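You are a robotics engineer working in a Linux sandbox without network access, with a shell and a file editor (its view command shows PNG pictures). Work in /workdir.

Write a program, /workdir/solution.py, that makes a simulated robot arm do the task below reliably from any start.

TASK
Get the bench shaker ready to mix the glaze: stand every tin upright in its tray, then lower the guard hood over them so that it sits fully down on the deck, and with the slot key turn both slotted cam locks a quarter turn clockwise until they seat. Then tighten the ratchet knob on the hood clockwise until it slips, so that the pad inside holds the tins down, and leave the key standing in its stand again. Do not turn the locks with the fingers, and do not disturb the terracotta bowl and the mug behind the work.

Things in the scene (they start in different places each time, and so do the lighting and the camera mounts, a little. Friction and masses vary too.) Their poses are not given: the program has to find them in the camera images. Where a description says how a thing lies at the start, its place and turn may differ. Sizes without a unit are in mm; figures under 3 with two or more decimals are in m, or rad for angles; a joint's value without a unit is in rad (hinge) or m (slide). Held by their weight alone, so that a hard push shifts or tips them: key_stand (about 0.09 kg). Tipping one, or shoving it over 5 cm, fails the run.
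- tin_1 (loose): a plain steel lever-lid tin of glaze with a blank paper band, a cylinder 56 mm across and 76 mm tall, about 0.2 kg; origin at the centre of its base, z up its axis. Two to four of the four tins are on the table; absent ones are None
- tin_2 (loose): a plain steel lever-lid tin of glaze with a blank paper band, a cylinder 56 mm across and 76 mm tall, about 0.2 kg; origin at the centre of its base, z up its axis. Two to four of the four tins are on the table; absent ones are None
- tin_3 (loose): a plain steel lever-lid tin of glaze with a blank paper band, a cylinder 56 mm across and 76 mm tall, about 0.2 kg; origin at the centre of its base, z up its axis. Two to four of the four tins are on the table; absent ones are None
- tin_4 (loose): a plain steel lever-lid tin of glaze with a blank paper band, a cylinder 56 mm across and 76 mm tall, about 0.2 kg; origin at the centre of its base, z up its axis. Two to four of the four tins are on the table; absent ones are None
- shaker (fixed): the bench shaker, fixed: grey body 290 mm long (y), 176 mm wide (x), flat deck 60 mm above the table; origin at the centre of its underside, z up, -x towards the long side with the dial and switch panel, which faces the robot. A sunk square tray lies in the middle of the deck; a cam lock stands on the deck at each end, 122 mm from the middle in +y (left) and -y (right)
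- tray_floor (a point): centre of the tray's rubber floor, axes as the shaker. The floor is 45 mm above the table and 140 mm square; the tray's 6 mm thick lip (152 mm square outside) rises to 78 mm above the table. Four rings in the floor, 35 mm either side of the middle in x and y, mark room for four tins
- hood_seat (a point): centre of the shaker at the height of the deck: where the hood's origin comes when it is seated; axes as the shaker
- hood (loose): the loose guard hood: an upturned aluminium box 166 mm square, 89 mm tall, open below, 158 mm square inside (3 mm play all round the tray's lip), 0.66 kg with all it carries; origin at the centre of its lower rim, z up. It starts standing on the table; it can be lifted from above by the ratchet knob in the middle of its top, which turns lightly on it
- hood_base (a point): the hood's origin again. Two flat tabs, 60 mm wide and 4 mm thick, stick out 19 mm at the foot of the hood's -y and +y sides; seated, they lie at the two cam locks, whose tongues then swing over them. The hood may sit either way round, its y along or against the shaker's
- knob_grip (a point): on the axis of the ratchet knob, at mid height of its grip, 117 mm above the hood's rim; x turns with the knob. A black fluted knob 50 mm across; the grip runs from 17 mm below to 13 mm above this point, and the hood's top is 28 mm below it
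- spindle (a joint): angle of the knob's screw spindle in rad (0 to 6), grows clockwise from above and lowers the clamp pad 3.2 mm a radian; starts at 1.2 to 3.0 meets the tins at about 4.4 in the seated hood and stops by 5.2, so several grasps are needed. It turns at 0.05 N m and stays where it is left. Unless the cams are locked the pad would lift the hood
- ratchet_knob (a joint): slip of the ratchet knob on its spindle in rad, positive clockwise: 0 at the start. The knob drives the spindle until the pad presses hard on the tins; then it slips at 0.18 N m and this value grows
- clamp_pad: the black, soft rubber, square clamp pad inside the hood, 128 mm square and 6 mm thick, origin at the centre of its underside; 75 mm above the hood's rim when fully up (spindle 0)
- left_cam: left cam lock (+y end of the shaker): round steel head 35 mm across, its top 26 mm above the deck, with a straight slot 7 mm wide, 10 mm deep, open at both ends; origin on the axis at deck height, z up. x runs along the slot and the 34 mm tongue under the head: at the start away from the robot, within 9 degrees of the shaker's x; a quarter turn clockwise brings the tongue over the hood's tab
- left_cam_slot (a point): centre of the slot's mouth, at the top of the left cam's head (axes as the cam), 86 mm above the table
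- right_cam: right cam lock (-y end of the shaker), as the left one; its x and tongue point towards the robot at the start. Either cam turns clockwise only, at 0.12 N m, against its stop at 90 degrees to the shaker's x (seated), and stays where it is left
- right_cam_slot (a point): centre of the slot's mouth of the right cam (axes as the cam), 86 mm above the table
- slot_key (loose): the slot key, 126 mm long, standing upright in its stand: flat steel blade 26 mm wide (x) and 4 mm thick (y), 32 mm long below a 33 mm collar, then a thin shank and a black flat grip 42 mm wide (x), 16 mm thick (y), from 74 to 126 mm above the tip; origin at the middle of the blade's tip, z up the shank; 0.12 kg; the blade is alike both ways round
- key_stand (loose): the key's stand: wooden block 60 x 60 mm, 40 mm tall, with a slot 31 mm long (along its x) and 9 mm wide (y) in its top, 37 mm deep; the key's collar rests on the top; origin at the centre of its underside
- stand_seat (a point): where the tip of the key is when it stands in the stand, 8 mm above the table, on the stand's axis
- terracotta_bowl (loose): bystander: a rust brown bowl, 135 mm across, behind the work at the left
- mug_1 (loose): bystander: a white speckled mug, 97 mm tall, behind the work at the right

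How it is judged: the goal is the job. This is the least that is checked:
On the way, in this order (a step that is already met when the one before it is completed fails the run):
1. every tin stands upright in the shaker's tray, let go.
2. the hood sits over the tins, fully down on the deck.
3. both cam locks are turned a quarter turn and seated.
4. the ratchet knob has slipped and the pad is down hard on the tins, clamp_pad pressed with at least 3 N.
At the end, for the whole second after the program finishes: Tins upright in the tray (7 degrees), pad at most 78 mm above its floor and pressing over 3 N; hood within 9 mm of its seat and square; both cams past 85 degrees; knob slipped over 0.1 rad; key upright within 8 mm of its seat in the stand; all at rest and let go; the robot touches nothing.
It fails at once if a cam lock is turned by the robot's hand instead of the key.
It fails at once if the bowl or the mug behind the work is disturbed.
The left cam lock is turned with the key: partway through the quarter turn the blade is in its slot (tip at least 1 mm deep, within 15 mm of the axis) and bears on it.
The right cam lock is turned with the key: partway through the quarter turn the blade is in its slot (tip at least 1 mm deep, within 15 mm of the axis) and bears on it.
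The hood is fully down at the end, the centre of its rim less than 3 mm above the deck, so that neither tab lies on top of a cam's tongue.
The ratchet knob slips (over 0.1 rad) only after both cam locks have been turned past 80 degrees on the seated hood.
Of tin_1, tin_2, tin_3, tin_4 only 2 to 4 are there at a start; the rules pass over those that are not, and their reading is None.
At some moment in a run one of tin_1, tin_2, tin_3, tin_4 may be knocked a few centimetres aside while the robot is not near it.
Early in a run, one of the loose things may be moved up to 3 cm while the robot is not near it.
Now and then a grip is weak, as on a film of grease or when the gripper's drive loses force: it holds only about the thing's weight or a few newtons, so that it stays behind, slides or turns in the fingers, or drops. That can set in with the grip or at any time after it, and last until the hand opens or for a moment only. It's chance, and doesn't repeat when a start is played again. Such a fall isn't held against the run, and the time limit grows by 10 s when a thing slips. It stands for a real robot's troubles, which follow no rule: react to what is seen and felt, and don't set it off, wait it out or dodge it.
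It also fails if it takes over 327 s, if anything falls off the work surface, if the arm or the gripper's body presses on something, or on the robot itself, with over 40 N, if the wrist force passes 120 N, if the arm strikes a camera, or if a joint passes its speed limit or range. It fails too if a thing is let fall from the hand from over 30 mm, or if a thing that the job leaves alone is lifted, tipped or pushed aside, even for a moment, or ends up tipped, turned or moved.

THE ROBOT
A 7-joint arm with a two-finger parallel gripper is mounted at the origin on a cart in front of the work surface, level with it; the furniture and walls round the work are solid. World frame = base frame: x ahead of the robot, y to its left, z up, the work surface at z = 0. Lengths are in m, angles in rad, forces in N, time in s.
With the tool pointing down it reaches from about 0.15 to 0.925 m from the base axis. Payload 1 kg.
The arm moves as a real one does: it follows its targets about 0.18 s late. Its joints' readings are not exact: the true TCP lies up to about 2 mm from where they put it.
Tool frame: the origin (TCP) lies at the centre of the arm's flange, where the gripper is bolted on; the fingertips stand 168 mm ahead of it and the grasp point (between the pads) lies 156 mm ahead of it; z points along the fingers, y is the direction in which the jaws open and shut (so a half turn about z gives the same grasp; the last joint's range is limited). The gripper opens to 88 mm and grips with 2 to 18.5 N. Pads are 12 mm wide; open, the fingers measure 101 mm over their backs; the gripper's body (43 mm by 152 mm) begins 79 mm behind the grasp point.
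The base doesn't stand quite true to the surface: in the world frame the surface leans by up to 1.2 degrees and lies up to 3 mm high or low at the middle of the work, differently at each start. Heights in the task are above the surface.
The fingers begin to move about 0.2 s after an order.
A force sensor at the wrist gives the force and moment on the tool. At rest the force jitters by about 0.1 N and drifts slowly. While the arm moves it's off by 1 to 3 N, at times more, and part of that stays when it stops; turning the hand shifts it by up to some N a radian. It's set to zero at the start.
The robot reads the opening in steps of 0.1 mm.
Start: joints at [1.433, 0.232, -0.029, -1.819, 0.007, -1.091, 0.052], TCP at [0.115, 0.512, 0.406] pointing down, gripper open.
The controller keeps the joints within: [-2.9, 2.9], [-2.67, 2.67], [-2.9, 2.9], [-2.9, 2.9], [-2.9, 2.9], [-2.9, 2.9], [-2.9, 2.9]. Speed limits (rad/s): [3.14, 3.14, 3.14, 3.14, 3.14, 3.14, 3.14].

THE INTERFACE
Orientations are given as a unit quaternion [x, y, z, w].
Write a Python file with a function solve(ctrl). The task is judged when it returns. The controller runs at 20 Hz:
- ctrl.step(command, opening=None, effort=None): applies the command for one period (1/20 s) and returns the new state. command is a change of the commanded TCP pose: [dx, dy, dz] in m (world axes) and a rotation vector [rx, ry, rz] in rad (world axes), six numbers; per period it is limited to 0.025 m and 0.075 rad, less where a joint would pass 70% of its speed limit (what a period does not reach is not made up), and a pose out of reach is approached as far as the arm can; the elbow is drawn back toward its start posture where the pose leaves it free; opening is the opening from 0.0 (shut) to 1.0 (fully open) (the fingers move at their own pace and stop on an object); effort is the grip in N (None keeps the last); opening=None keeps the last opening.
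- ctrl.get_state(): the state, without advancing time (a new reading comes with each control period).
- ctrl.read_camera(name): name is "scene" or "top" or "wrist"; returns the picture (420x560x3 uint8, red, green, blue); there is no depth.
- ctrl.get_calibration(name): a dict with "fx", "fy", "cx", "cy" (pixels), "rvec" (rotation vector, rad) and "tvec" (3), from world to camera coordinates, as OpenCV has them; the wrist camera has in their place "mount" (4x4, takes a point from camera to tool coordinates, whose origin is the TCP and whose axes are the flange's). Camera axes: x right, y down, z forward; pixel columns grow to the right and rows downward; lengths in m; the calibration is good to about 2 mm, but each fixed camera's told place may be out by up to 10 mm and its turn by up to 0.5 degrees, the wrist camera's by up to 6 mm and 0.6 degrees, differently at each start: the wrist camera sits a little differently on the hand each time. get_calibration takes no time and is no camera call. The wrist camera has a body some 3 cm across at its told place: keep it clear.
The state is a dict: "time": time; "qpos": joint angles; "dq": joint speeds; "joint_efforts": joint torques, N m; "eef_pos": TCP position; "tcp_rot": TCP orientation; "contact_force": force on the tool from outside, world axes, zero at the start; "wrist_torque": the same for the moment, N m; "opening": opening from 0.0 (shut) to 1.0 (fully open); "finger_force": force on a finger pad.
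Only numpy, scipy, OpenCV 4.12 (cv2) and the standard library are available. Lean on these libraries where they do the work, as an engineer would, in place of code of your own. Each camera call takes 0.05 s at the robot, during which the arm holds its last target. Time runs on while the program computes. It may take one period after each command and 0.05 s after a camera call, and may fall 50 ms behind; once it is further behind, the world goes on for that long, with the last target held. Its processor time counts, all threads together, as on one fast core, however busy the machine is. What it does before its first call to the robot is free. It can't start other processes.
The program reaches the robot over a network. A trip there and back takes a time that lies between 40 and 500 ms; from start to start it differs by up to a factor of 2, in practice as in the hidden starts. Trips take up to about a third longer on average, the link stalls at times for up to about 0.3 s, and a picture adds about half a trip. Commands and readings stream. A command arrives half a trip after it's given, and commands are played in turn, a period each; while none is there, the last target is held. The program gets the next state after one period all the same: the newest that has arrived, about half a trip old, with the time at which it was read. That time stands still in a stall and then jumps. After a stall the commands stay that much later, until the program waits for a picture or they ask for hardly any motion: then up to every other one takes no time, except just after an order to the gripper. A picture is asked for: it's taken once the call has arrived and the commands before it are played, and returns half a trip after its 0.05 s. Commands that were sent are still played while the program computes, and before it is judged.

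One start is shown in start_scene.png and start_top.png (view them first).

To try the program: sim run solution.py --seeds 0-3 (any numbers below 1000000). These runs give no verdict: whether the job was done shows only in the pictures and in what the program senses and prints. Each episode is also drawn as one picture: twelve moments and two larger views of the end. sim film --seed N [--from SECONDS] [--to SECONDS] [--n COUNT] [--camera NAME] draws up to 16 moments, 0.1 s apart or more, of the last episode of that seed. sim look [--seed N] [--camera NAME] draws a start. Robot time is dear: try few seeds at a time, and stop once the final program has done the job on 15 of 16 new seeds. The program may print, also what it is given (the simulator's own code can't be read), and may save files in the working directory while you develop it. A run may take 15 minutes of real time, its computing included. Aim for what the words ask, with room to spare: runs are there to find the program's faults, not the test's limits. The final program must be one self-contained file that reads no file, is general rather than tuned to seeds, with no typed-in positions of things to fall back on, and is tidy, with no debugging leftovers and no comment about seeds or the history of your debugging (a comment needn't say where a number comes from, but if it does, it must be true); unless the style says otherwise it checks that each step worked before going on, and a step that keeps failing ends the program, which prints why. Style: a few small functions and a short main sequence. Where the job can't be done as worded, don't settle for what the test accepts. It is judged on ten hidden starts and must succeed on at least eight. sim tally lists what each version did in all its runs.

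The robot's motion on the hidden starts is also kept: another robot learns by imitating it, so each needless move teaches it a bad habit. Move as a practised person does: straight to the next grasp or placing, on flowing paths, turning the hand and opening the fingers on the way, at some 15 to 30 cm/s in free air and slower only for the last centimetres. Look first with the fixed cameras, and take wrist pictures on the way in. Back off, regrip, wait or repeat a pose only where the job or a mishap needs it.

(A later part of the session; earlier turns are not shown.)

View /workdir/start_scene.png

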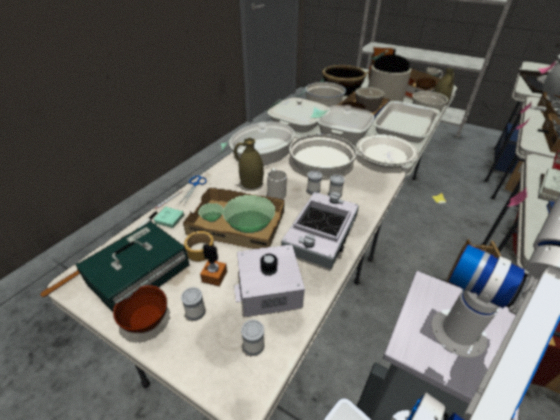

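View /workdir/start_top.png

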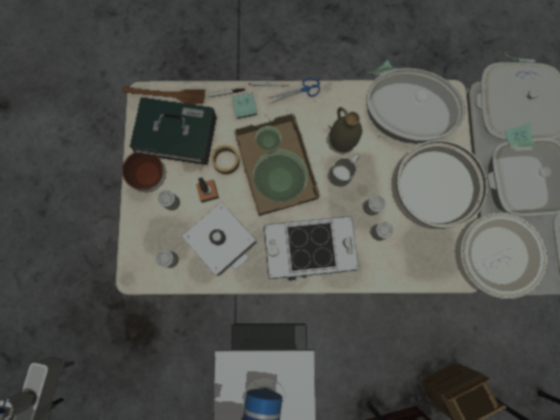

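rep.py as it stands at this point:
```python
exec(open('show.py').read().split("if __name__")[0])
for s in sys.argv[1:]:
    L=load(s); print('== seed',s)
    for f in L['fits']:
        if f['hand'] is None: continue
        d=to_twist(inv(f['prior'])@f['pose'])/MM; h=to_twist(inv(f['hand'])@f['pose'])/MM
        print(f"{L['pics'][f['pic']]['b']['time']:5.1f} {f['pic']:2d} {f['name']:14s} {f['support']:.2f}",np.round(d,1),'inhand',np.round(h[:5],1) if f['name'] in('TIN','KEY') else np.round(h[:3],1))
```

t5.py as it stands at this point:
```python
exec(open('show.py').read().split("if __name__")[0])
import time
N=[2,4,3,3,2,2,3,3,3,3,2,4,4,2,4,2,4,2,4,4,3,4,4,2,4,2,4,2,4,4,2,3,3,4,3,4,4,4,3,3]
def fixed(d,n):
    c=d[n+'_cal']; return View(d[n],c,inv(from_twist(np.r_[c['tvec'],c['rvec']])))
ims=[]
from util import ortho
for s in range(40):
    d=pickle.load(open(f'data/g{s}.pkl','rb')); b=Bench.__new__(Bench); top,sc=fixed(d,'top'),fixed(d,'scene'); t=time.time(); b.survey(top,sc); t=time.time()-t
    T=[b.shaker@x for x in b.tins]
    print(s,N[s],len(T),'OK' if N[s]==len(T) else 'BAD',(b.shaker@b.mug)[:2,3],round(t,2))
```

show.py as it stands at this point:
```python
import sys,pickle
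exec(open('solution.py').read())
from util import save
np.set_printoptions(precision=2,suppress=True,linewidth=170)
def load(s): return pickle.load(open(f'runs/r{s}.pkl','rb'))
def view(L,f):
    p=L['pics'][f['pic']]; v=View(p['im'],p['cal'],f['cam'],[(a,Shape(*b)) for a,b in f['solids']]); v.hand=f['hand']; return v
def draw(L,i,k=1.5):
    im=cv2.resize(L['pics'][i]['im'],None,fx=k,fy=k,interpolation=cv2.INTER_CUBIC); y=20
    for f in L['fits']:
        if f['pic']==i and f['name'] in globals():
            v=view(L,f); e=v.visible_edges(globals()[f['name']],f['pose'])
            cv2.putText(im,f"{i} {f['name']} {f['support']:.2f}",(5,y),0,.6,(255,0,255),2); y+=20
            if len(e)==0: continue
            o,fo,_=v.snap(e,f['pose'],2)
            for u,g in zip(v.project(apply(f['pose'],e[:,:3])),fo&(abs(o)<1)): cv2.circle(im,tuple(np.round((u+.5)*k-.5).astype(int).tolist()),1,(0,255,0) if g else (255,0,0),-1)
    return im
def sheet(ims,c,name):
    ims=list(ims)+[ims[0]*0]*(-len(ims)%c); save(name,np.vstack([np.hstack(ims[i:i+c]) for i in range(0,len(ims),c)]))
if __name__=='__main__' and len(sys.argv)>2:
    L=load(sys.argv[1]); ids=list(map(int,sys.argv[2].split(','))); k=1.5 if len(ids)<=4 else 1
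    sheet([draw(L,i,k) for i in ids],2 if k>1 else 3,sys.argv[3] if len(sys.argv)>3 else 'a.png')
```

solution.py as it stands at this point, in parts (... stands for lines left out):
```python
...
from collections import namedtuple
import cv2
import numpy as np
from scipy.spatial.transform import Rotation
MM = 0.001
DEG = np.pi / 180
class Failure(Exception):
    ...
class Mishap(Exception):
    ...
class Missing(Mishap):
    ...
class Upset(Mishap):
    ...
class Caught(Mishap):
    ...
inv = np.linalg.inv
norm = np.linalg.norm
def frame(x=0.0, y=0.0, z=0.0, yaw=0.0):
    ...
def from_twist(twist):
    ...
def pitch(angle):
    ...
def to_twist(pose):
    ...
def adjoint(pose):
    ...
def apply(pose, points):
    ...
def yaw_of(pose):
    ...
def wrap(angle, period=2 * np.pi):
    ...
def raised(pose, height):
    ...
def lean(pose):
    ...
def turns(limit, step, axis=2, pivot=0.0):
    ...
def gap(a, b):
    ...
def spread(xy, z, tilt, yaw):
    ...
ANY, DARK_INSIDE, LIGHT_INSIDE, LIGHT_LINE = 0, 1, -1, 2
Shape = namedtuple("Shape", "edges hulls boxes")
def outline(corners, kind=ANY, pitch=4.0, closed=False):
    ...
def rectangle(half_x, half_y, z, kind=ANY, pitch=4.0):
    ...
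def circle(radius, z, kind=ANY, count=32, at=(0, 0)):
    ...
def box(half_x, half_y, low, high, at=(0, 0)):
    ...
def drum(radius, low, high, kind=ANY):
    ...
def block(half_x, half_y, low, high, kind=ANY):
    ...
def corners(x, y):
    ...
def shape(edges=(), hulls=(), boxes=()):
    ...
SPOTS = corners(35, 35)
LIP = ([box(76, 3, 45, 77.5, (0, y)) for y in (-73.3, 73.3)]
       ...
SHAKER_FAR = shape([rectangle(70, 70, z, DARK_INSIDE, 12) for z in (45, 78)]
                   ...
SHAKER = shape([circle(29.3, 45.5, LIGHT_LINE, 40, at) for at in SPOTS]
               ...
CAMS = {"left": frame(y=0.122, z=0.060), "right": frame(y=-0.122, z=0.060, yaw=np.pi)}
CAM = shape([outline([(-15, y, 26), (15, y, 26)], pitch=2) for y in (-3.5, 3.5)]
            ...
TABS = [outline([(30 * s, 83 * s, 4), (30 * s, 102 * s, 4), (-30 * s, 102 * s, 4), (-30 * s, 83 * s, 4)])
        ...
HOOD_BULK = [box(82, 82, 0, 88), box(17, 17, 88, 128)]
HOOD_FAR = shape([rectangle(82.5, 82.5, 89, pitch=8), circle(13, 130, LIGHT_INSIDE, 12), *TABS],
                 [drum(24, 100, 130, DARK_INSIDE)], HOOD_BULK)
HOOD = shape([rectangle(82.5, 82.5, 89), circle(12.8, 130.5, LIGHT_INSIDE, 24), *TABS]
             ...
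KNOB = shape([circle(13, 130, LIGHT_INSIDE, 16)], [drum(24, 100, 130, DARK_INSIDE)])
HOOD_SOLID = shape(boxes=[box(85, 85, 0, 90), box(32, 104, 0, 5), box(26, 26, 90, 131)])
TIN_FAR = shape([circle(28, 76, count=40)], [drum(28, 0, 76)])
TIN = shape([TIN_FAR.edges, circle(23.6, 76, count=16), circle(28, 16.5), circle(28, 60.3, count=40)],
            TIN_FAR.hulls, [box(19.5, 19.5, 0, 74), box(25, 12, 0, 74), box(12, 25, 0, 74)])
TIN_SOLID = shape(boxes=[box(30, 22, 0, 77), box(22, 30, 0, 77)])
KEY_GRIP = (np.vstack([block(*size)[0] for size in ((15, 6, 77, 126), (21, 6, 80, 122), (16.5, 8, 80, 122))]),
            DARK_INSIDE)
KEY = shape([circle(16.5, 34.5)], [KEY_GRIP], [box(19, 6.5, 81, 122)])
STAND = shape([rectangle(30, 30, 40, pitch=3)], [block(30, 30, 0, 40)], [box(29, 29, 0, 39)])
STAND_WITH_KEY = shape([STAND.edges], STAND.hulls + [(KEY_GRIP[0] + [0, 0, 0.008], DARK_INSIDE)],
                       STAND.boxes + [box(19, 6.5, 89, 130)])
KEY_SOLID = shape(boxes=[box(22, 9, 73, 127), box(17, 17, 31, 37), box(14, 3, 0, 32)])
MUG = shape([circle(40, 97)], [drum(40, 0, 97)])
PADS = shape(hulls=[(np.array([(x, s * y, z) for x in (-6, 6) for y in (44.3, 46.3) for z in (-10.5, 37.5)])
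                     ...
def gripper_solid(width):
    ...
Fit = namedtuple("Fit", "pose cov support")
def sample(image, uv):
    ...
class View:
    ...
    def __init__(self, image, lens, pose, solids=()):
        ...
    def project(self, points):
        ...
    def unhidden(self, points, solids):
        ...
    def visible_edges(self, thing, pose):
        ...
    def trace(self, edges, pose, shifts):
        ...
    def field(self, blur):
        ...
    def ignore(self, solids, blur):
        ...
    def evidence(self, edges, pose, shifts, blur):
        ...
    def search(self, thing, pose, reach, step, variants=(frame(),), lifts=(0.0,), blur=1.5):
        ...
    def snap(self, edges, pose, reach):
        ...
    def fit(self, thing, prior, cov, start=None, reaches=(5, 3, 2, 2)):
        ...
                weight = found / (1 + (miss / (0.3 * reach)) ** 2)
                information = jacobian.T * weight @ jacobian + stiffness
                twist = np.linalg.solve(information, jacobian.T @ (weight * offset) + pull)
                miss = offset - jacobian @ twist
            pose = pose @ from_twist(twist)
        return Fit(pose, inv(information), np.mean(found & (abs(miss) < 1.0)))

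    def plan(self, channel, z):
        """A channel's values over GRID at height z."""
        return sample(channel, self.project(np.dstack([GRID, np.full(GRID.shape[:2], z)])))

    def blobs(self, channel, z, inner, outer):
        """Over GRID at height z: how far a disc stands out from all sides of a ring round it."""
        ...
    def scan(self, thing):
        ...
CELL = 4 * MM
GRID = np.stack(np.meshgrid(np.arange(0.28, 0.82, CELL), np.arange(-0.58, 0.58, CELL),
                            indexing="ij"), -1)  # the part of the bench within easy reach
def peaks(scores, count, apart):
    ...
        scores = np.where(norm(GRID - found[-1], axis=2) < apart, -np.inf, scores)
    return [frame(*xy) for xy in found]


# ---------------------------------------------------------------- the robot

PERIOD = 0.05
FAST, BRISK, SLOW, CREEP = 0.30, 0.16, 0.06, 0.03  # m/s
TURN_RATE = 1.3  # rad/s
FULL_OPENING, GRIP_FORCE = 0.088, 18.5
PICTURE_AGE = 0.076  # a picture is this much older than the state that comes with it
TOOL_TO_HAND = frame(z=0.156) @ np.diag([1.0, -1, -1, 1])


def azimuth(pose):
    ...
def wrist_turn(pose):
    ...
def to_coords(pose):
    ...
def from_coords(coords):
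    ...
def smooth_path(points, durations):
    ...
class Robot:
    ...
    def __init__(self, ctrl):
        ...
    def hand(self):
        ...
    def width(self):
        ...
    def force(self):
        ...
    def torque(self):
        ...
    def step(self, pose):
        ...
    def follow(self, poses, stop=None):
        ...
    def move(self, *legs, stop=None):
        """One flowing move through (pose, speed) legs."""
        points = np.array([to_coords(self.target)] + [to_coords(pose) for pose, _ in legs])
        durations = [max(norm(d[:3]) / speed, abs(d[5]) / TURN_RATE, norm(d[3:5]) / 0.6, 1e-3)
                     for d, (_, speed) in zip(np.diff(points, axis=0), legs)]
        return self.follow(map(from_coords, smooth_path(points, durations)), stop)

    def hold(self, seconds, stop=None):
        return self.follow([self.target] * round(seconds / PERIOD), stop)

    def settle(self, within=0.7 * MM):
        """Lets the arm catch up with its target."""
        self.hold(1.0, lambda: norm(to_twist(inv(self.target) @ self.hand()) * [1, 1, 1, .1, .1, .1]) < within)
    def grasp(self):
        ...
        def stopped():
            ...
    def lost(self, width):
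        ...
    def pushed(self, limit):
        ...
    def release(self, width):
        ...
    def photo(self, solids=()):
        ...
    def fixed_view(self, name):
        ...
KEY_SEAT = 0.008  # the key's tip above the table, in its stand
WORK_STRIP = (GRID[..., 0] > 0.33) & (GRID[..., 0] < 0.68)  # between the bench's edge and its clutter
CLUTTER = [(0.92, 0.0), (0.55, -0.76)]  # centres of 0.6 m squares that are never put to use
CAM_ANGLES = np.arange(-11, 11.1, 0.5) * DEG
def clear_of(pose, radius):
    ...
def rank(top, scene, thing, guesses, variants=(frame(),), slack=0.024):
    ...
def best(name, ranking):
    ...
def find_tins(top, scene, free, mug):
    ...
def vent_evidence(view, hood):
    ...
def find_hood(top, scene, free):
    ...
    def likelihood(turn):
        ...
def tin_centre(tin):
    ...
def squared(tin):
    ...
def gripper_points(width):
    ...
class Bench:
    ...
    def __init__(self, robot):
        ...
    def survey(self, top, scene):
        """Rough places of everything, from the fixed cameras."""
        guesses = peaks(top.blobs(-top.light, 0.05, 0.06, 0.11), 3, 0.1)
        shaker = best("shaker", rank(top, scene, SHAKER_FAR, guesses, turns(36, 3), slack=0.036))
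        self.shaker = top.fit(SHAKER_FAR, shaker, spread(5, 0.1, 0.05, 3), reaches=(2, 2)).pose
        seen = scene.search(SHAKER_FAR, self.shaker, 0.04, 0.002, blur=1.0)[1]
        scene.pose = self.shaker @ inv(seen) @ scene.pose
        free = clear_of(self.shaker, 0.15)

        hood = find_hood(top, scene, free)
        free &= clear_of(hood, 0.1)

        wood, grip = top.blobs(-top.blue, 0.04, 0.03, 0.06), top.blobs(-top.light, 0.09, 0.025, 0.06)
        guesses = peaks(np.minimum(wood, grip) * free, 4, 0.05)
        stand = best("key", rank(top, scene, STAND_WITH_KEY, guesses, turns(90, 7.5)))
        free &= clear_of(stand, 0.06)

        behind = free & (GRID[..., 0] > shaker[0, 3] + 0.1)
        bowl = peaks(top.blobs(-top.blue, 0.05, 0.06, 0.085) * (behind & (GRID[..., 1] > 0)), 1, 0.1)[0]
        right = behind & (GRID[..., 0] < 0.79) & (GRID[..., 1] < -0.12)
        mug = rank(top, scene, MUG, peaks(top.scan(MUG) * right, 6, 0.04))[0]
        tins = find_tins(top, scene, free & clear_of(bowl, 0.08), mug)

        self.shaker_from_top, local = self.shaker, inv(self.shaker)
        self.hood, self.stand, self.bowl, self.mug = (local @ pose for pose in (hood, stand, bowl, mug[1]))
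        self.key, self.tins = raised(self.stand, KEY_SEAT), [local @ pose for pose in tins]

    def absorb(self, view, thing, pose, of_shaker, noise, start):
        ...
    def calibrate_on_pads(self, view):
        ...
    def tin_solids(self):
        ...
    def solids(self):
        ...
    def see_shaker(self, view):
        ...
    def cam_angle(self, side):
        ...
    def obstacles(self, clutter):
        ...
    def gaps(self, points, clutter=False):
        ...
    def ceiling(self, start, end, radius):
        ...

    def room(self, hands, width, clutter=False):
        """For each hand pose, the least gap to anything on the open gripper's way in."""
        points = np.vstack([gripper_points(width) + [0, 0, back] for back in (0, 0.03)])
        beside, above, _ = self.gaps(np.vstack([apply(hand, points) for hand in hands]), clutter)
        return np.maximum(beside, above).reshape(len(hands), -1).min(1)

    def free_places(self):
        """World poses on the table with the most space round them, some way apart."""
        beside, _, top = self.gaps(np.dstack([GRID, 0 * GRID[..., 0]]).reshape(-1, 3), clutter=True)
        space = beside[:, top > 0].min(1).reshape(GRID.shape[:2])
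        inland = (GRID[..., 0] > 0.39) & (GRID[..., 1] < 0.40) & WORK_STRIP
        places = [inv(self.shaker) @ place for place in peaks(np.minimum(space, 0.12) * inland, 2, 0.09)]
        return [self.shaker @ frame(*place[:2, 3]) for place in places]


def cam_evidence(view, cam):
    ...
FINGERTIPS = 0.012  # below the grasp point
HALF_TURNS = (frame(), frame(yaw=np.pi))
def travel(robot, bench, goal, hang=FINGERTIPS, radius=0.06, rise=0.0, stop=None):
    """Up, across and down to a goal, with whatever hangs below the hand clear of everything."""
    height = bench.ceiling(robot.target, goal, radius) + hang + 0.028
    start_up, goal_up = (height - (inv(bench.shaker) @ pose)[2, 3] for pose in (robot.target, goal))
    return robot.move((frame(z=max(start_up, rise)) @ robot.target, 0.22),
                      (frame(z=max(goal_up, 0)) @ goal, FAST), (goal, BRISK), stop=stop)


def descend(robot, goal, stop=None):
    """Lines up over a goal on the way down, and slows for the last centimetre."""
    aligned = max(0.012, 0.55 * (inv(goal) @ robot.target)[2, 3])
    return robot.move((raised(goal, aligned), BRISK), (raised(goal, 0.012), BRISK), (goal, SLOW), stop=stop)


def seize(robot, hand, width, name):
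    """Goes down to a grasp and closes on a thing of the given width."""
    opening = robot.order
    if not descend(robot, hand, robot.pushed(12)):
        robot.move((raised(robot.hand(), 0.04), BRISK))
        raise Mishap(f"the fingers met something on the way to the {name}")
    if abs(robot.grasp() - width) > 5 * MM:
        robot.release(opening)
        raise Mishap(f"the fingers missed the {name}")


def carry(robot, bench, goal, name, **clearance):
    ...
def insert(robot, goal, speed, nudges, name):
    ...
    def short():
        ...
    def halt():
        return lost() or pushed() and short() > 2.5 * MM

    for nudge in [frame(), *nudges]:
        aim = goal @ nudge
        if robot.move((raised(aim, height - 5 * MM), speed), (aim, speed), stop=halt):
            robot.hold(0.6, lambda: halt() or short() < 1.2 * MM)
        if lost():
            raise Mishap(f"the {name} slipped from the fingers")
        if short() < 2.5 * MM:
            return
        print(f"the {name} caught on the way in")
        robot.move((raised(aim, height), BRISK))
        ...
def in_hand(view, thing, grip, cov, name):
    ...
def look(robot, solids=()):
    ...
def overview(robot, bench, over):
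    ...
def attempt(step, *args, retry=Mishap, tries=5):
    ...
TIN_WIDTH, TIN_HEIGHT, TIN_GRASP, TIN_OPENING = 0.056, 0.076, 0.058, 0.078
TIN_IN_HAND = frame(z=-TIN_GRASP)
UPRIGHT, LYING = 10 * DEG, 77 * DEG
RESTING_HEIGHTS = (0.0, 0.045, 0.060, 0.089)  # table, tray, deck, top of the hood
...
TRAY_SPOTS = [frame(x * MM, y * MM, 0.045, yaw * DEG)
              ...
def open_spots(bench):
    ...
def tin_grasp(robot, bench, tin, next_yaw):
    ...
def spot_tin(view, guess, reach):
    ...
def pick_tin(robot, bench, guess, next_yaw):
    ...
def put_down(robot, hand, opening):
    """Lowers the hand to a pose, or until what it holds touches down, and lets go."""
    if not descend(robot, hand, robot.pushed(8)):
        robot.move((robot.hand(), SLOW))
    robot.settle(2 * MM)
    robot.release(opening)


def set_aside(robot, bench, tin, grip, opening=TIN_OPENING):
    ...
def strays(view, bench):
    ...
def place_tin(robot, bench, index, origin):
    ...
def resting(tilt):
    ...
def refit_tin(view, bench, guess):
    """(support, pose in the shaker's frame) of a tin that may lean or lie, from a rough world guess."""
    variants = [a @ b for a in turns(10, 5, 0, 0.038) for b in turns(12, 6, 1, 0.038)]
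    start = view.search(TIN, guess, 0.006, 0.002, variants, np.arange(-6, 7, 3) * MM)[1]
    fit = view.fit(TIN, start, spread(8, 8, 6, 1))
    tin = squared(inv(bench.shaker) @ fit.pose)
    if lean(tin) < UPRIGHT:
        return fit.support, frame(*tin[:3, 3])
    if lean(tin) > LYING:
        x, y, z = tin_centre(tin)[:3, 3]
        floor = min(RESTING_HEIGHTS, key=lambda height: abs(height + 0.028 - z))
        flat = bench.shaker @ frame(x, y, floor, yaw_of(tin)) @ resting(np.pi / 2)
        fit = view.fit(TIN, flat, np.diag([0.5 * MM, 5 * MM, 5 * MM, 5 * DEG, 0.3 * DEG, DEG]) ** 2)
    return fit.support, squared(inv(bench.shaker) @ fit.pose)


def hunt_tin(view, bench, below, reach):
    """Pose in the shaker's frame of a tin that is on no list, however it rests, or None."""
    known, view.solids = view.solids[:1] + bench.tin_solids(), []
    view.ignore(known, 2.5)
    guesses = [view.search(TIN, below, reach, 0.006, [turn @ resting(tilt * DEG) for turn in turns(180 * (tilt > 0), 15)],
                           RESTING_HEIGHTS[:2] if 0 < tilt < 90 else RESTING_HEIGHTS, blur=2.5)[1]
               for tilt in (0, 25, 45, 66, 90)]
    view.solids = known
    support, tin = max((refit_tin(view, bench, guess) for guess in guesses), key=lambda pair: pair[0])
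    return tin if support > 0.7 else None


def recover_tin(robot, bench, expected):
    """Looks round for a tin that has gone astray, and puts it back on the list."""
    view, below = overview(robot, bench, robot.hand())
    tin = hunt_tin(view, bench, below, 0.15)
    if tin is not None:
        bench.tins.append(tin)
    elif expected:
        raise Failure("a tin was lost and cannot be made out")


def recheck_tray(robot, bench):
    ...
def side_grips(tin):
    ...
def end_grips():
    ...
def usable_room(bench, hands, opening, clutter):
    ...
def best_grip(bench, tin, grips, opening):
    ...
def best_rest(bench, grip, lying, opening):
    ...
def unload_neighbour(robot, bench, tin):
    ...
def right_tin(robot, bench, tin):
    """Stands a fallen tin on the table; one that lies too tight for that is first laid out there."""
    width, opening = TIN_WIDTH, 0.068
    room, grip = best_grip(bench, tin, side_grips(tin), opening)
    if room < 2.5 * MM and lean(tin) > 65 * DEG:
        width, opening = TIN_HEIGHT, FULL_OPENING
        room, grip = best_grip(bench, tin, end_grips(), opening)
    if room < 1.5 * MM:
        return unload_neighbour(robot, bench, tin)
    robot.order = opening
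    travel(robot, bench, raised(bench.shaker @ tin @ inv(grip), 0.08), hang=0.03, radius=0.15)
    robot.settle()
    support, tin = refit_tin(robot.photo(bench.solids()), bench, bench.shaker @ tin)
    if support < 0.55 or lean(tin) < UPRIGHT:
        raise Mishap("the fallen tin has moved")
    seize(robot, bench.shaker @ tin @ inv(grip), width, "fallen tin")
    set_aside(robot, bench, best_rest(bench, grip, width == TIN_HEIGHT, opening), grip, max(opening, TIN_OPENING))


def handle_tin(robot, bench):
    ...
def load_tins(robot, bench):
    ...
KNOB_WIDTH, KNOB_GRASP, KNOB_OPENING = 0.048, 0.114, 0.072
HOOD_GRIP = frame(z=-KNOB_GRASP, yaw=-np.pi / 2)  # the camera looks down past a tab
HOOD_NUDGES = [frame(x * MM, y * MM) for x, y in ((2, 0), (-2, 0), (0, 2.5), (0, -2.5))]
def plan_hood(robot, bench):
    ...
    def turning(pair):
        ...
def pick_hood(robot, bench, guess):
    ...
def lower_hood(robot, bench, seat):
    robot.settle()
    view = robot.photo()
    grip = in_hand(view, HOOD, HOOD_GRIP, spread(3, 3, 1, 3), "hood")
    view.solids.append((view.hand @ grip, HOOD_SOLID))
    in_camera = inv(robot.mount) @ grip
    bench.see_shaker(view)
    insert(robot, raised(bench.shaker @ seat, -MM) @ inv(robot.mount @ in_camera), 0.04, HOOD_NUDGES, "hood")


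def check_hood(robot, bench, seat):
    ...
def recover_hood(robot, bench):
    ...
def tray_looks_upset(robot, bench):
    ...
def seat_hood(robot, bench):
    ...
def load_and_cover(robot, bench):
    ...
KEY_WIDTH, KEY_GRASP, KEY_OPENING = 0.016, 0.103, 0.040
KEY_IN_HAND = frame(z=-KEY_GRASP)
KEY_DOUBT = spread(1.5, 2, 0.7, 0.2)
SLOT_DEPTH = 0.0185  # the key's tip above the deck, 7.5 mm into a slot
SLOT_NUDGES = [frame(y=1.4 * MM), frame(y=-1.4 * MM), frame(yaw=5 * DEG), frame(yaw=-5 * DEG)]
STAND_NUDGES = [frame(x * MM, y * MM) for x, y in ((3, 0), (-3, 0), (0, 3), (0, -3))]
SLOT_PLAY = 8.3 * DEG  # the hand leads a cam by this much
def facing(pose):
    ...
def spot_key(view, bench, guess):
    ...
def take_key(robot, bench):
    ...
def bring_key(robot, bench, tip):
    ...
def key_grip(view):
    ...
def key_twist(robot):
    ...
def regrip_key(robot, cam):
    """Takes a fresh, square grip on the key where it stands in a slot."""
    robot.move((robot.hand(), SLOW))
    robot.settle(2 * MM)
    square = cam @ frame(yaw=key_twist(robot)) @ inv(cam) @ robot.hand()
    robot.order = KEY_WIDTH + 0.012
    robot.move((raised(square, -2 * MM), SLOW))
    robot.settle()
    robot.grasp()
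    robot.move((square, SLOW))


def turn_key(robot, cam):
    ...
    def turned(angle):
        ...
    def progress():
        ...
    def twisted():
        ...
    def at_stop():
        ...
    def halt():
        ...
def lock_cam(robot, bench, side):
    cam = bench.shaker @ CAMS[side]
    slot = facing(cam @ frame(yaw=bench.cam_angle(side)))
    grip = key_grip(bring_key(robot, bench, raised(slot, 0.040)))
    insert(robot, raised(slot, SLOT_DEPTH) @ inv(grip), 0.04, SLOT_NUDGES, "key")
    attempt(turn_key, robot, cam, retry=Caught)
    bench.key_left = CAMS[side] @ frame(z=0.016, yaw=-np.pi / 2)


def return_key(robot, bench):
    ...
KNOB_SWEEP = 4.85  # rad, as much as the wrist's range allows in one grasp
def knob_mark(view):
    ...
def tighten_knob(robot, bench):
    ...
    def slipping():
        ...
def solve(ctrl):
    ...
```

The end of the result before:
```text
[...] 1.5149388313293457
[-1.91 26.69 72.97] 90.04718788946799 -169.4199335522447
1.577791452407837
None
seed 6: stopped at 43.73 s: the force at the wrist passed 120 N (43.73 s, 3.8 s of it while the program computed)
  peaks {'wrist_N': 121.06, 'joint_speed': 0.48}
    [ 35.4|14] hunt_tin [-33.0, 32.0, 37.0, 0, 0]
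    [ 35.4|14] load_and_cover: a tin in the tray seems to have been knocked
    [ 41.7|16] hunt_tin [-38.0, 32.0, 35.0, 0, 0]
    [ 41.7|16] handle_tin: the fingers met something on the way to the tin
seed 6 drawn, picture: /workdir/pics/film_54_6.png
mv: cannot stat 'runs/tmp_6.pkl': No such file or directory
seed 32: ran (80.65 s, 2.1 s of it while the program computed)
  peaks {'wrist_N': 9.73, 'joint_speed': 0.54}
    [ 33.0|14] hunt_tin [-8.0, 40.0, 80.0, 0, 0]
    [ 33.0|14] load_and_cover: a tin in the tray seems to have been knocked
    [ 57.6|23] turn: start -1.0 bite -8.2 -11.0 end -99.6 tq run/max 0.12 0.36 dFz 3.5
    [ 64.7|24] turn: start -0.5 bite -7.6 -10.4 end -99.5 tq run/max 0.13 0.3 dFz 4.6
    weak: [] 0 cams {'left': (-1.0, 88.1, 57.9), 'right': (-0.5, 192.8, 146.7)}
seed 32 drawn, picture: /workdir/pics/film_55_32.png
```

```bash
cd /workdir; sim film --seed 6 --from 21 --to 43.5 --n 16 --camera wrist; python3 show.py 32 13,14,15,16 b.png; python3 rep.py 32 | sed -n 15,45p
```

View /workdir/pics/part_2_6.png

View /workdir/b.png

```text
picture: /workdir/pics/part_2_6.png
 23.0 10 TIN            0.91 [-0.   0.   0.3 -1.7 -1.5  6.4] inhand [ -0.    0.  -57.7  -1.7  -1.5]
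 23.0 10 TIN            0.94 [0.3 0.3 0.3 1.7 3.9 1.8] inhand [  97.5   -1.6 -159.   -23.     5.6]
 23.0 10 TIN            0.87 [ -0.4  -1.6  -0.8 -17.9  -2.2   1.1] inhand [  48.3  -49.5 -159.8  -18.2    6. ]
 23.0 10 SHAKER         0.94 [ 0.2 -0.2 -0.   0.1 -0.2 -0.5] inhand [  49.4    0.6 -204. ]
 24.6 11 TIN            0.88 [ 0.2  0.1 -0.8 -0.1 -5.6  5. ] inhand [  0.1   0.2 -59.2  -1.   -6.2]
 24.6 11 SHAKER         0.85 [ 0.1  0.2  0.2  0.3  0.1 -0.2] inhand [  49.7    0.5 -103.1]
 27.0 12 HOOD           0.96 [-0.5  1.1 -1.1  8.   0.1 -8.1] inhand [   1.5    1.5 -186.4]
 31.4 14 TIN            0.47 [ -0.7  -0.8  -0.3  -2.1 -11.7  -0.3] inhand [  16.9   49.  -225.6  -18.1  -22.4]
 31.4 14 TIN            0.85 [ -1.   -0.6   0.5 -18.   15.2 -17.9] inhand [  49.4   -9.8 -225.6  -38.7    1.8]
 31.4 14 TIN            0.84 [ 0.8 -0.1 -0.5 -5.3 -4.8 -0.3] inhand [  -6.4  -48.7 -225.9   -3.5   -5.5]
 31.4 14 TIN            0.97 [  1.5   0.    2.6  -7.4 -11.8   0.7] inhand [ -30.6   26.7 -228.8   -3.4  -12.9]
 31.4 14 TIN            0.87 [  3.3   4.1   0.4  50.2 -44.4  -8.2] inhand [ -48.6   32.3 -223.6   68.7  284. ]
 31.4 14 TIN            0.74 [  3.    0.4   5.3  12.5 -72.5   0.3] inhand [ -67.6   38.2 -210.8  134.2  601. ]
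 31.4 14 TIN            0.80 [-20.7  -2.1   2.5 -13.6  32.5   0. ] inhand [   34.3    27.6  -226.7 -1286.7   630.2]
 31.4 14 TIN            0.72 [-1.7 -2.1 -0.9  0.2 53.4 -0.4] inhand [ -29.6   34.8 -242.7 -485.6 1463.6]
 31.4 14 TIN            0.61 [ 0.   0.7 -0.7  0.7 -3.5 -0. ] inhand [ -30.6   34.8 -242.4 -499.9 1509.6]
 34.0 15 TIN            0.96 [-0.3  0.2  1.4 -0.8 -2.4 -2.3] inhand [  -1.3    0.3 -153.7    0.2   -1.3]
 36.9 16 TIN            0.94 [-0.1  0.   0.6 -1.3 -2.7  4. ] inhand [ -0.1   0.  -57.4  -1.3  -2.7]
 36.9 16 TIN            0.85 [-0.2 -0.3 -0.2 -6.2  1.   0.7] inhand [  51.5  -50.6 -158.3  -44.5   -3.9]
 36.9 16 TIN            0.85 [-0.5 -0.1 -0.7 -2.1 -1.7  0.7] inhand [   1.6  -97.4 -159.2   -3.7   -9.7]
 36.9 16 SHAKER         0.94 [ 0.4 -0.  -0.1 -0.  -0.7  0.3] inhand [   1.6  -47.8 -203.1]
 38.6 17 TIN            0.91 [ 0.3  0.5 -0.5  3.7 -4.4  1.9] inhand [ -0.5   0.3 -58.7   1.5  -5.3]
 38.6 17 SHAKER         0.94 [ 0.1  0.  -0.1  0.2 -0.2  0.2] inhand [  -0.6  -49.7 -103.2]
 40.7 18 HOOD           0.96 [ 0.2  0.3 -0.1  2.4 -1.   9.4] inhand [  -0.7    0.8 -184.8]
 45.5 20 HOOD           0.90 [-0.3 -0.5 -0.  -0.   2.1  2.6] inhand [  -0.5    0.3 -114. ]
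 45.5 20 SHAKER         0.90 [ 0.1 -0.3 -0.  -0.2  0.   0.2] inhand [   0.2    0.1 -216. ]
 47.5 21 HOOD           0.89 [-0.6  1.2 -0.3  7.7  1.  -1.3] inhand [  -0.2   -0.7 -114.5]
 50.0 22 STAND_WITH_KEY 0.98 [  0.7   1.2  -0.2   0.3  -3.4 -42. ] inhand [   3.4   -4.2 -182.4]
 54.1 23 KEY            0.84 [ 0.7  0.2  1.2  5.4 -4.6 -0.4] inhand [   0.7    0.2 -101.8    5.4   -4.6]
 61.2 24 KEY            0.88 [ 0.3  0.1  1.1  3.5 -3.1  0.2] inhand [   0.3    0.1 -101.9    3.5   -3.1]
 68.9 25 KEY            0.90 [ 0.   0.1  0.6  2.8 -1.3  0.4] inhand [   0.     0.1 -102.4    2.8   -1.3]
```

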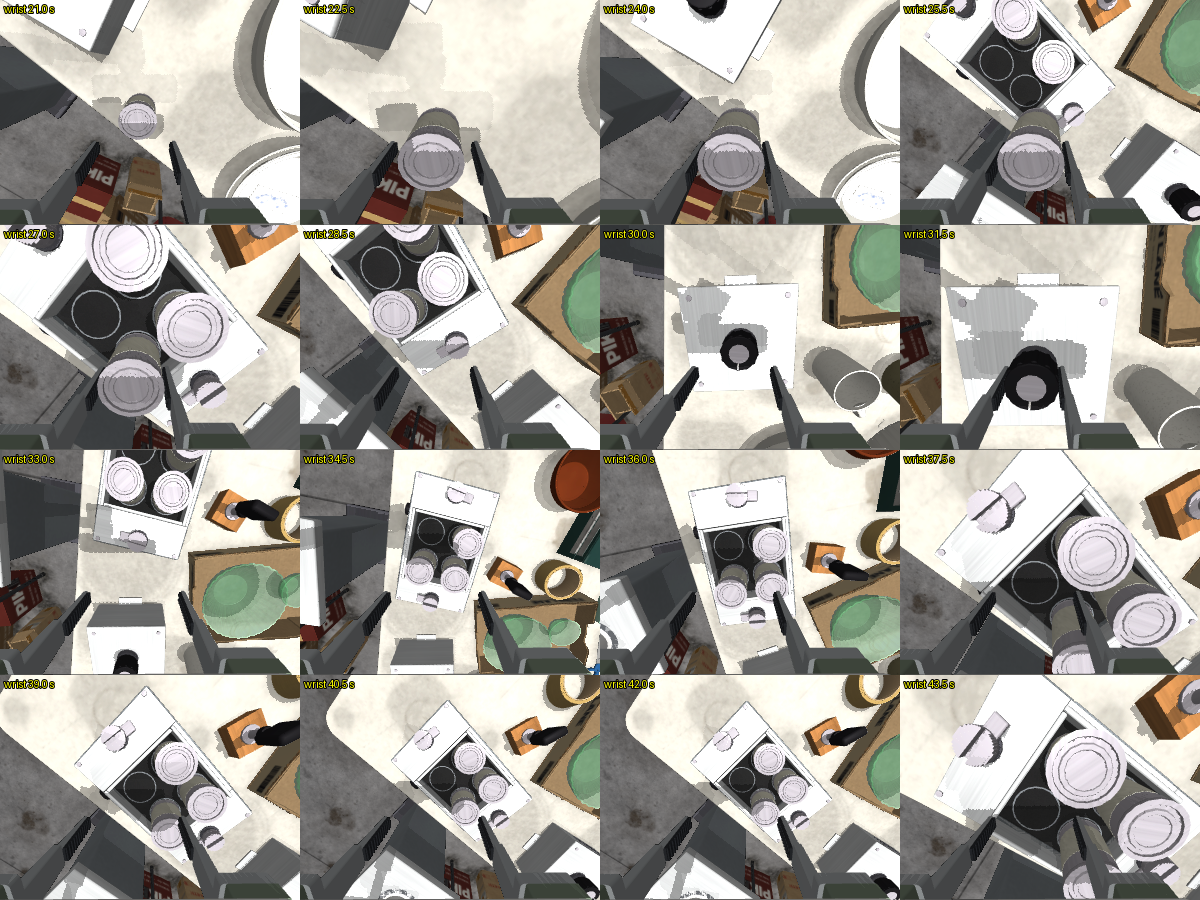

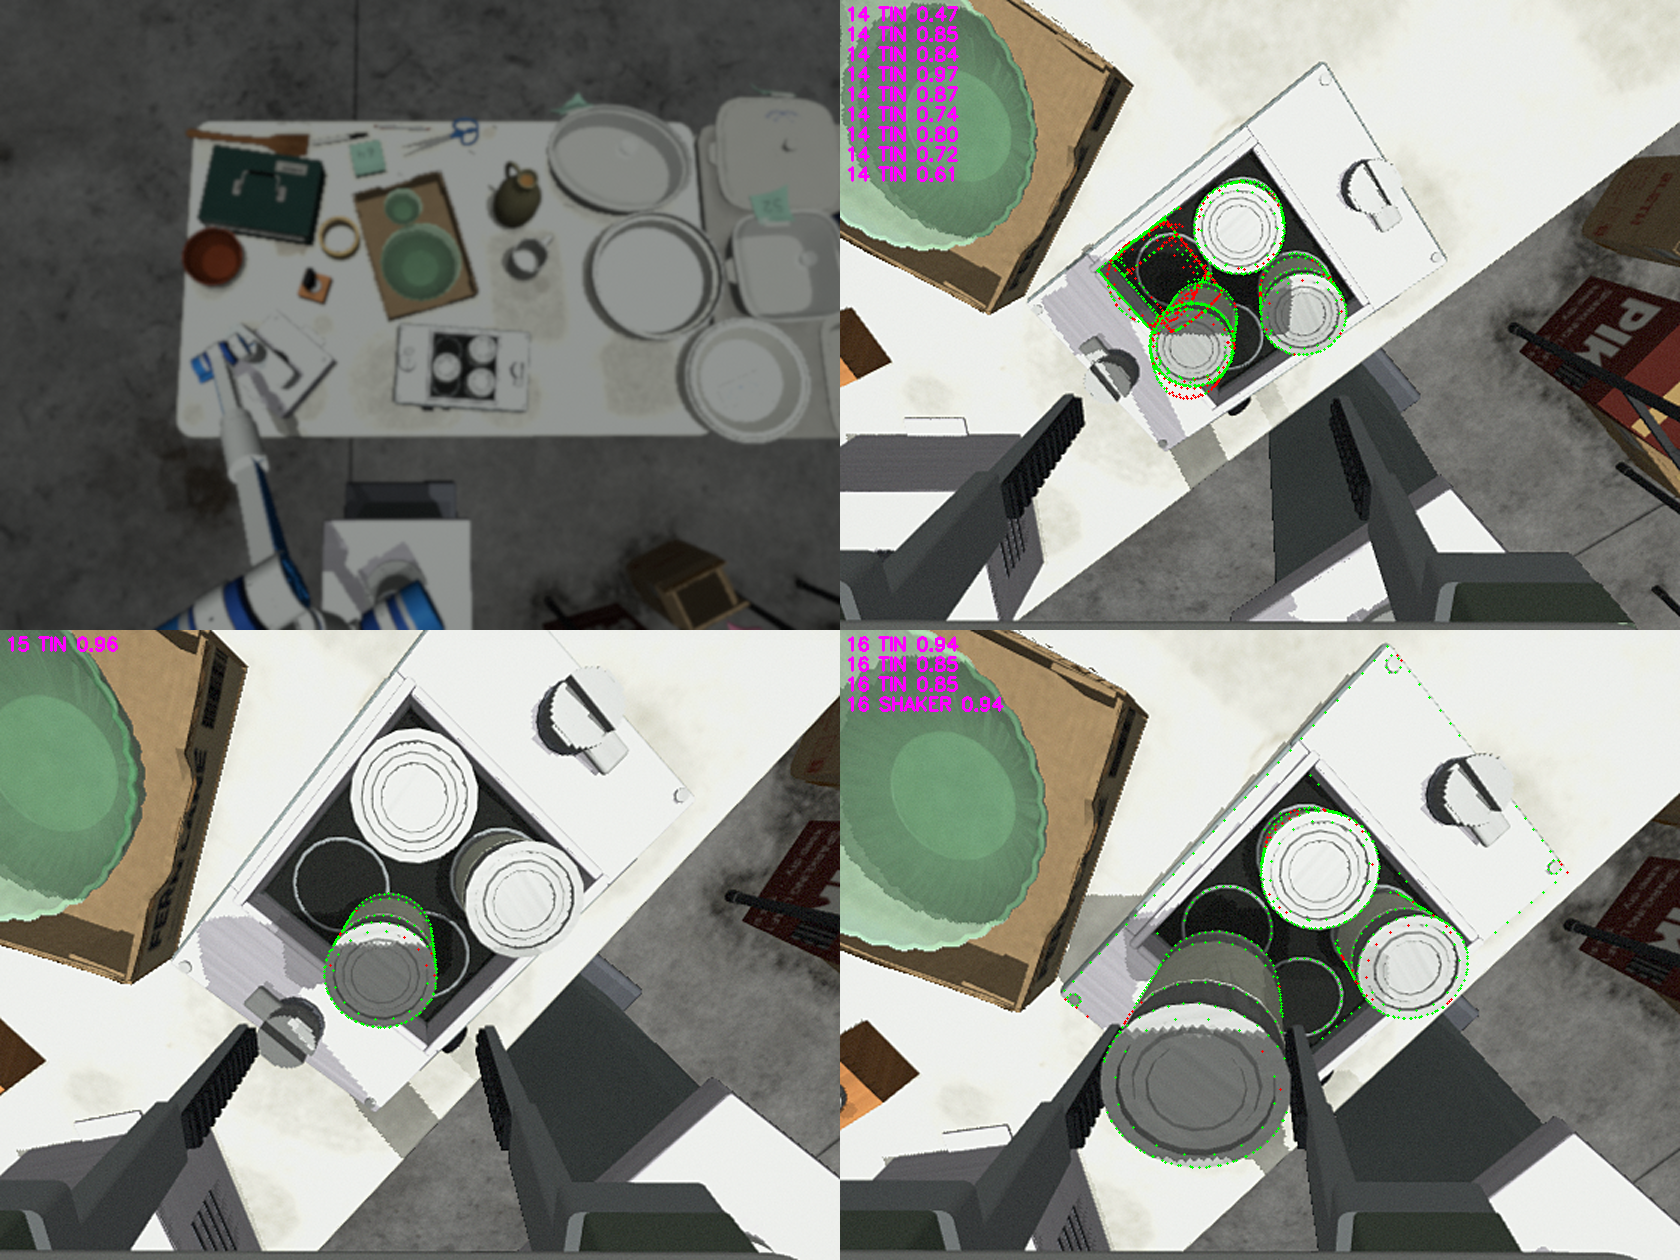

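```bash
cd /workdir; python3 - <<'E'
s=open('p2.py').read()
s=s.replace('''    def plan(self''','''    def score(self, thing, pose):
        """Mean evidence for a shape at a pose; unlike a fit's support it is near 0 on mere noise."""
        edges = self.visible_edges(thing, pose)
        return self.evidence(edges, pose, np.zeros((1, 3)), 1.0).mean() if len(edges) >= 30 else 0.0

    def plan(self''')
open('p2.py','w').write(s)
s=open('p3.py').read()
s=s.replace("clear_of(stand, 0.06)","clear_of(stand, 0.075)")
s=s.replace('''    def hold(self''','''    def recoil(self):
        """Pulls the target straight back to where the hand is, to end a push at once."""
        start, end = to_coords(self.target), to_coords(self.hand())
        count = int(max(norm((end - start)[:3]) / 0.02, norm((end - start)[3:]) / 0.06)) + 1
        self.follow(map(from_coords, np.linspace(start, end, count + 1)[1:]))

    def hold(self''')
s=s.replace('''    def free_places''','''    def can_rest(self, tin):
        """Whether a tin at this world pose touches something without sinking into it."""
        beside, above, _ = self.gaps(apply(tin, TIN.hulls[0][0]))
        return abs(np.maximum(beside, above).min()) < 6 * MM

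    def free_places''')
open('p3.py','w').write(s)

s=open('p4.py').read()
s=s.replace('''    """Lines up over a goal on the way down, and slows for the last centimetre."""
    aligned = max(0.012, 0.55 * (inv(goal) @ robot.target)[2, 3])
    return robot.move((raised(goal, aligned), BRISK), (raised(goal, 0.012), BRISK), (goal, SLOW), stop=stop)
''','''    """Lines up over a goal on the way down and slows for the end; False if something is in the way."""
    aligned = max(0.025, 0.6 * (inv(goal) @ robot.target)[2, 3])
    legs = (raised(goal, aligned), BRISK), (raised(goal, 0.025), BRISK), (goal, SLOW)
    if robot.move(*legs, stop=robot.pushed(7)):
        return True
    robot.recoil()
    return False
''').replace("def descend(robot, goal, stop=None)","def descend(robot, goal)").replace("descend(robot, hand, robot.pushed(12))","descend(robot, hand)")
s=s.replace('''    if not descend(robot, hand, robot.pushed(8)):
        robot.move((robot.hand(), SLOW))
''','''    descend(robot, hand)
''')
s=s.replace("        robot.move((raised(aim, height), BRISK))","        robot.recoil()\n        robot.move((raised(aim, height), BRISK))")
s=s.replace("    robot.move((robot.hand(), SLOW))\n    robot.settle(2 * MM)\n    square","    robot.recoil()\n    robot.settle(2 * MM)\n    square")
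s=s.replace('''"""(support, pose in''','''"""(score, pose in''')
s=s.replace('''        return fit.support, frame(*tin[:3, 3])
''','''        return view.score(TIN, fit.pose), frame(*tin[:3, 3])
''').replace("return fit.support, squared(inv(bench.shaker) @ fit.pose)","return view.score(TIN, fit.pose), squared(inv(bench.shaker) @ fit.pose)")
a=s.index("    guesses = [view.search(TIN, below"); b=s.index("def recover_tin")
s=s[:a]+'''    guesses = [view.search(TIN, raised(below, floor), reach, 0.005, ways, blur=2.5)
               for tilt in (0, 25, 40, 55, 68, 90)
               for ways in [[turn @ resting(tilt * DEG) for turn in turns(180 * (tilt > 0), 15)]]
               for floor in (RESTING_HEIGHTS[1:2] if 0 < tilt < 90 else RESTING_HEIGHTS)]
    view.solids = known
    fits = [refit_tin(view, bench, guess) for _, guess in guesses]
    score, tin = max((fit for fit in fits if bench.can_rest(bench.shaker @ fit[1])),
                     key=lambda fit: fit[0], default=(0, None))
    return tin if score > 0.45 else None


'''+s[b:]
s=s.replace('''    support, tin = refit_tin(robot.photo(bench.solids()), bench, bench.shaker @ tin)
    if support < 0.55 or''','''    score, tin = refit_tin(robot.photo(bench.solids()), bench, bench.shaker @ tin)
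    if score < 0.4 or''')
open('p4.py','w').write(s)
s=open('p3.py').read(); s=s.replace("0.30, 0.16, 0.06, 0.03  # m/s","0.30, 0.16, 0.07, 0.04  # m/s"); open('p3.py','w').write(s)
s=open('p4.py').read(); s=s.replace("0.04, HOOD_N","CREEP, HOOD_N").replace("0.04, SLOT_N","CREEP, SLOT_N"); open('p4.py','w').write(s)
E
cat p0.py p1.py p2.py p3.py p4.py > solution.py
cat > t11.py <<'E'
exec(open('t5.py').read().split("for s in range")[0])
def hand(s):
    t=frame(*s['eef_pos']); t[:3,:3]=Rotation.from_quat(s['tcp_rot']).as_matrix(); return t@TOOL_TO_HAND
_r=refit_tin
def refit_tin(v,b,g):
    r=_r(v,b,g); 
    if r[0]>.3: print('   ',round(float(r[0]),2),b.can_rest(b.shaker@r[1]),tin_centre(r[1])[:3,3]*1000,round(lean(r[1])/DEG),round(yaw_of(r[1])/DEG))
    return r
import shutil,os
for s,i in((6,12),(32,14)):
    if not os.path.exists(f'runs/rk{s}.pkl'): shutil.copy(f'runs/r{s}.pkl',f'runs/rk{s}.pkl')
    d=pickle.load(open(f'data/g{s}.pkl','rb')); b=Bench.__new__(Bench); b.survey(fixed(d,'top'),fixed(d,'scene'))
    L=load(f'k{s}'); p=L['pics'][i]; S=[f for f in L['fits'] if f['name']=='SHAKER'][-1]['pose']
    v=View(p['im'],p['cal'],p['cam'],[(hand(p['b']),gripper_solid(.088))]); b.shaker=S; b.tins=[]; b.loaded={}
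    for k in range(4):
        t=time.time(); tin=hunt_tin(v,b,S,.13)
        if tin is None: print(None); break
        print(tin_centre(tin)[:3,3]*1000,lean(tin)/DEG,yaw_of(tin)/DEG,time.time()-t); b.tins.append(tin)
for s in (32,2,20,15,24):
    L=load(s); print(s,np.array([view(L,f).score(TIN,f['pose']) for f in L['fits'] if f['name']=='TIN']))
E
python3 t11.py
```

```text
    0.53 False [-17.57 -37.85  51.59] 0 0
    0.41 False [128.51 -22.93  57.16] 10 -14
    0.43 False [131.01 -23.64  82.44] 0 0
    0.54 False [-17.45 -37.91 132.71] 0 0
    0.53 False [-18.81  21.95  98.58] 25 -40
    0.67 True [ 43.79 -37.84  87.59] 53 -64
    0.66 True [-35.82 -43.1   87.12] 54 -157
    0.67 True [-35.82 -43.09  87.17] 54 -157
    0.51 True [-1.95 26.77 72.92] 90 -169
    0.34 True [-23.4  -39.63  87.73] 90 18
    0.41 False [-26.25  12.19 120.23] 76 90
[ 43.79 -37.84  87.59] 53.49549787104453 -63.920451970576735 2.1396732330322266
    0.36 False [-23.28 -36.32  59.33] 14 5
    0.42 False [130.88 -23.42  58.21] 18 -13
    0.41 False [127.92 -22.96  58.61] 10 -14
    0.49 True [-18.76 -33.23 132.64] 0 0
    0.46 False [  1.28  29.35 105.94] 20 -156
    0.43 True [-27.92  32.29 101.08] 30 -48
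    0.65 True [-35.74 -43.05  87.51] 54 -157
    0.65 True [-35.72 -43.03  87.57] 54 -157
    0.57 False [-1.87 26.6  73.04] 90 -170
    0.3 False [-10.48  22.74  87.88] 90 -84
    0.41 True [-26.25  12.19 120.23] 76 90
[-35.72 -43.03  87.57] 53.98974104098861 -157.06041639058586 2.343287706375122
    0.53 False [39.41 39.19 28.39] 13 -133
    0.42 False [130.88 -23.42  58.21] 18 -13
    0.41 False [127.92 -22.96  58.61] 10 -14
    0.45 False [134.45 -24.01 100.41] 0 0
    0.46 False [  1.28  29.35 105.94] 20 -156
    0.43 True [-27.92  32.29 101.08] 30 -48
    0.41 True [-7.13 31.75 91.48] 43 -147
    0.45 False [-8.28 32.   79.23] 53 -159
    0.67 False [-1.85 26.57 73.05] 90 -170
None
    0.72 False [ 36.78 -37.13  44.8 ] 0 0
    0.88 True [ 34.53 -33.04  82.33] 0 0
    0.89 True [ 26.78 -33.71  83.27] 0 0
    0.77 False [ 34.57 -32.76 112.38] 11 -89
    0.85 True [ 30.24 -29.71  90.01] 13 -46
    0.6 True [ 39.46 -20.74  89.67] 28 -107
    0.6 True [ 39.1  -16.11  97.5 ] 42 -101
    0.37 True [-23.85  34.29  78.48] 73 -167
    0.52 False [ 33.97 -32.94  28.35] 90 -90
    0.49 True [ 41.78 -31.38  88.27] 90 -90
    0.49 True [ 41.77 -31.38  88.28] 90 -90
    0.41 False [ 29.27 -37.11 117.14] 90 0
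[ 26.78 -33.71  83.27] 0.0 0.0 2.1167962551116943
    0.65 False [-10.91  45.39  55.76] 0 0
    0.77 True [-8.63 40.3  79.76] 0 0
    0.76 True [-8.54 39.64 81.64] 0 0
    0.77 False [ 26.88 -43.1  116.88] 0 0
    0.74 False [-45.57 -34.01  78.23] 14 1
    0.71 False [-18.17  50.12  86.3 ] 27 -49
    0.48 False [-27.03  56.64  90.71] 43 -40
    0.53 True [-23.34  25.47  92.9 ] 69 180
    0.44 False [-63.75 -30.72  27.88] 90 -82
    0.57 True [ 42.57 -31.81  73.26] 89 -90
    0.58 True [ 41.81 -31.37  88.24] 90 -90
    0.44 False [ 29.26 -32.16 117.34] 90 0
[-8.63 40.3  79.76] 0.0 0.0 2.1748242378234863
    0.78 False [ 30.83 -40.45  45.11] 11 29
    0.69 True [-30.29 -35.25  83.09] 0 0
    0.69 True [-29.34 -37.86  84.3 ] 0 0
    0.77 False [ 26.88 -43.1  116.88] 0 0
    0.74 False [-45.57 -34.01  78.23] 14 1
    0.49 False [-52.07 -37.58  80.32] 31 18
    0.46 False [-52.14 -20.41  80.46] 42 -36
    0.68 False [-25.21  27.59  88.01] 69 -180
    0.44 False [-63.75 -30.72  27.88] 90 -82
    0.57 True [ 42.57 -31.81  73.26] 89 -90
    0.47 True [-41.35 -31.78  73.48] 89 -90
    0.45 False [ 29.35 -40.88 117.08] 90 0
[-30.29 -35.25  83.09] 0.0 0.0 2.2222039699554443
    0.78 False [ 30.83 -40.45  45.11] 11 29
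    0.8 False [ 34.14 -43.99  83.2 ] 0 0
    0.76 False [ 29.74 -39.77  96.  ] 13 27
    0.77 False [ 26.88 -43.1  116.88] 0 0
    0.56 True [42.97 33.41 96.87] 22 -97
    0.4 False [98.37 22.58 71.89] 36 -95
    0.73 False [ 17.8  -39.42  84.01] 41 9
    0.63 False [-26.97  33.95  83.41] 69 -180
    0.54 False [34.08 42.69 28.1 ] 90 1
    0.57 True [ 42.57 -31.81  73.26] 89 -90
    0.58 True [ 41.79 -31.36  88.24] 90 -90
    0.44 False [ 29.26 -37.   117.14] 90 0
[ 41.79 -31.36  88.24] 89.52914567694069 -90.05186031968411 2.2734999656677246
32 [0.76 0.8  0.76 0.76 0.79 0.81 0.75 0.79 0.8  0.86 0.84 0.71 0.29 0.81 0.72 0.77 0.76 0.58 0.57 0.49 0.4  0.82 0.83 0.89 0.68 0.78]
2 [0.66 0.54 0.74 0.66 0.74 0.65 0.67 0.71 0.66 0.52]
20 [0.66 0.78 0.76 0.73 0.76 0.72 0.75 0.69 0.78]
15 [0.72 0.74 0.64 0.67 0.74 0.73]
24 [0.69 0.53 0.7  0.7  0.8  0.77 0.79 0.73 0.73 0.77 0.73 0.77 0.75]
```

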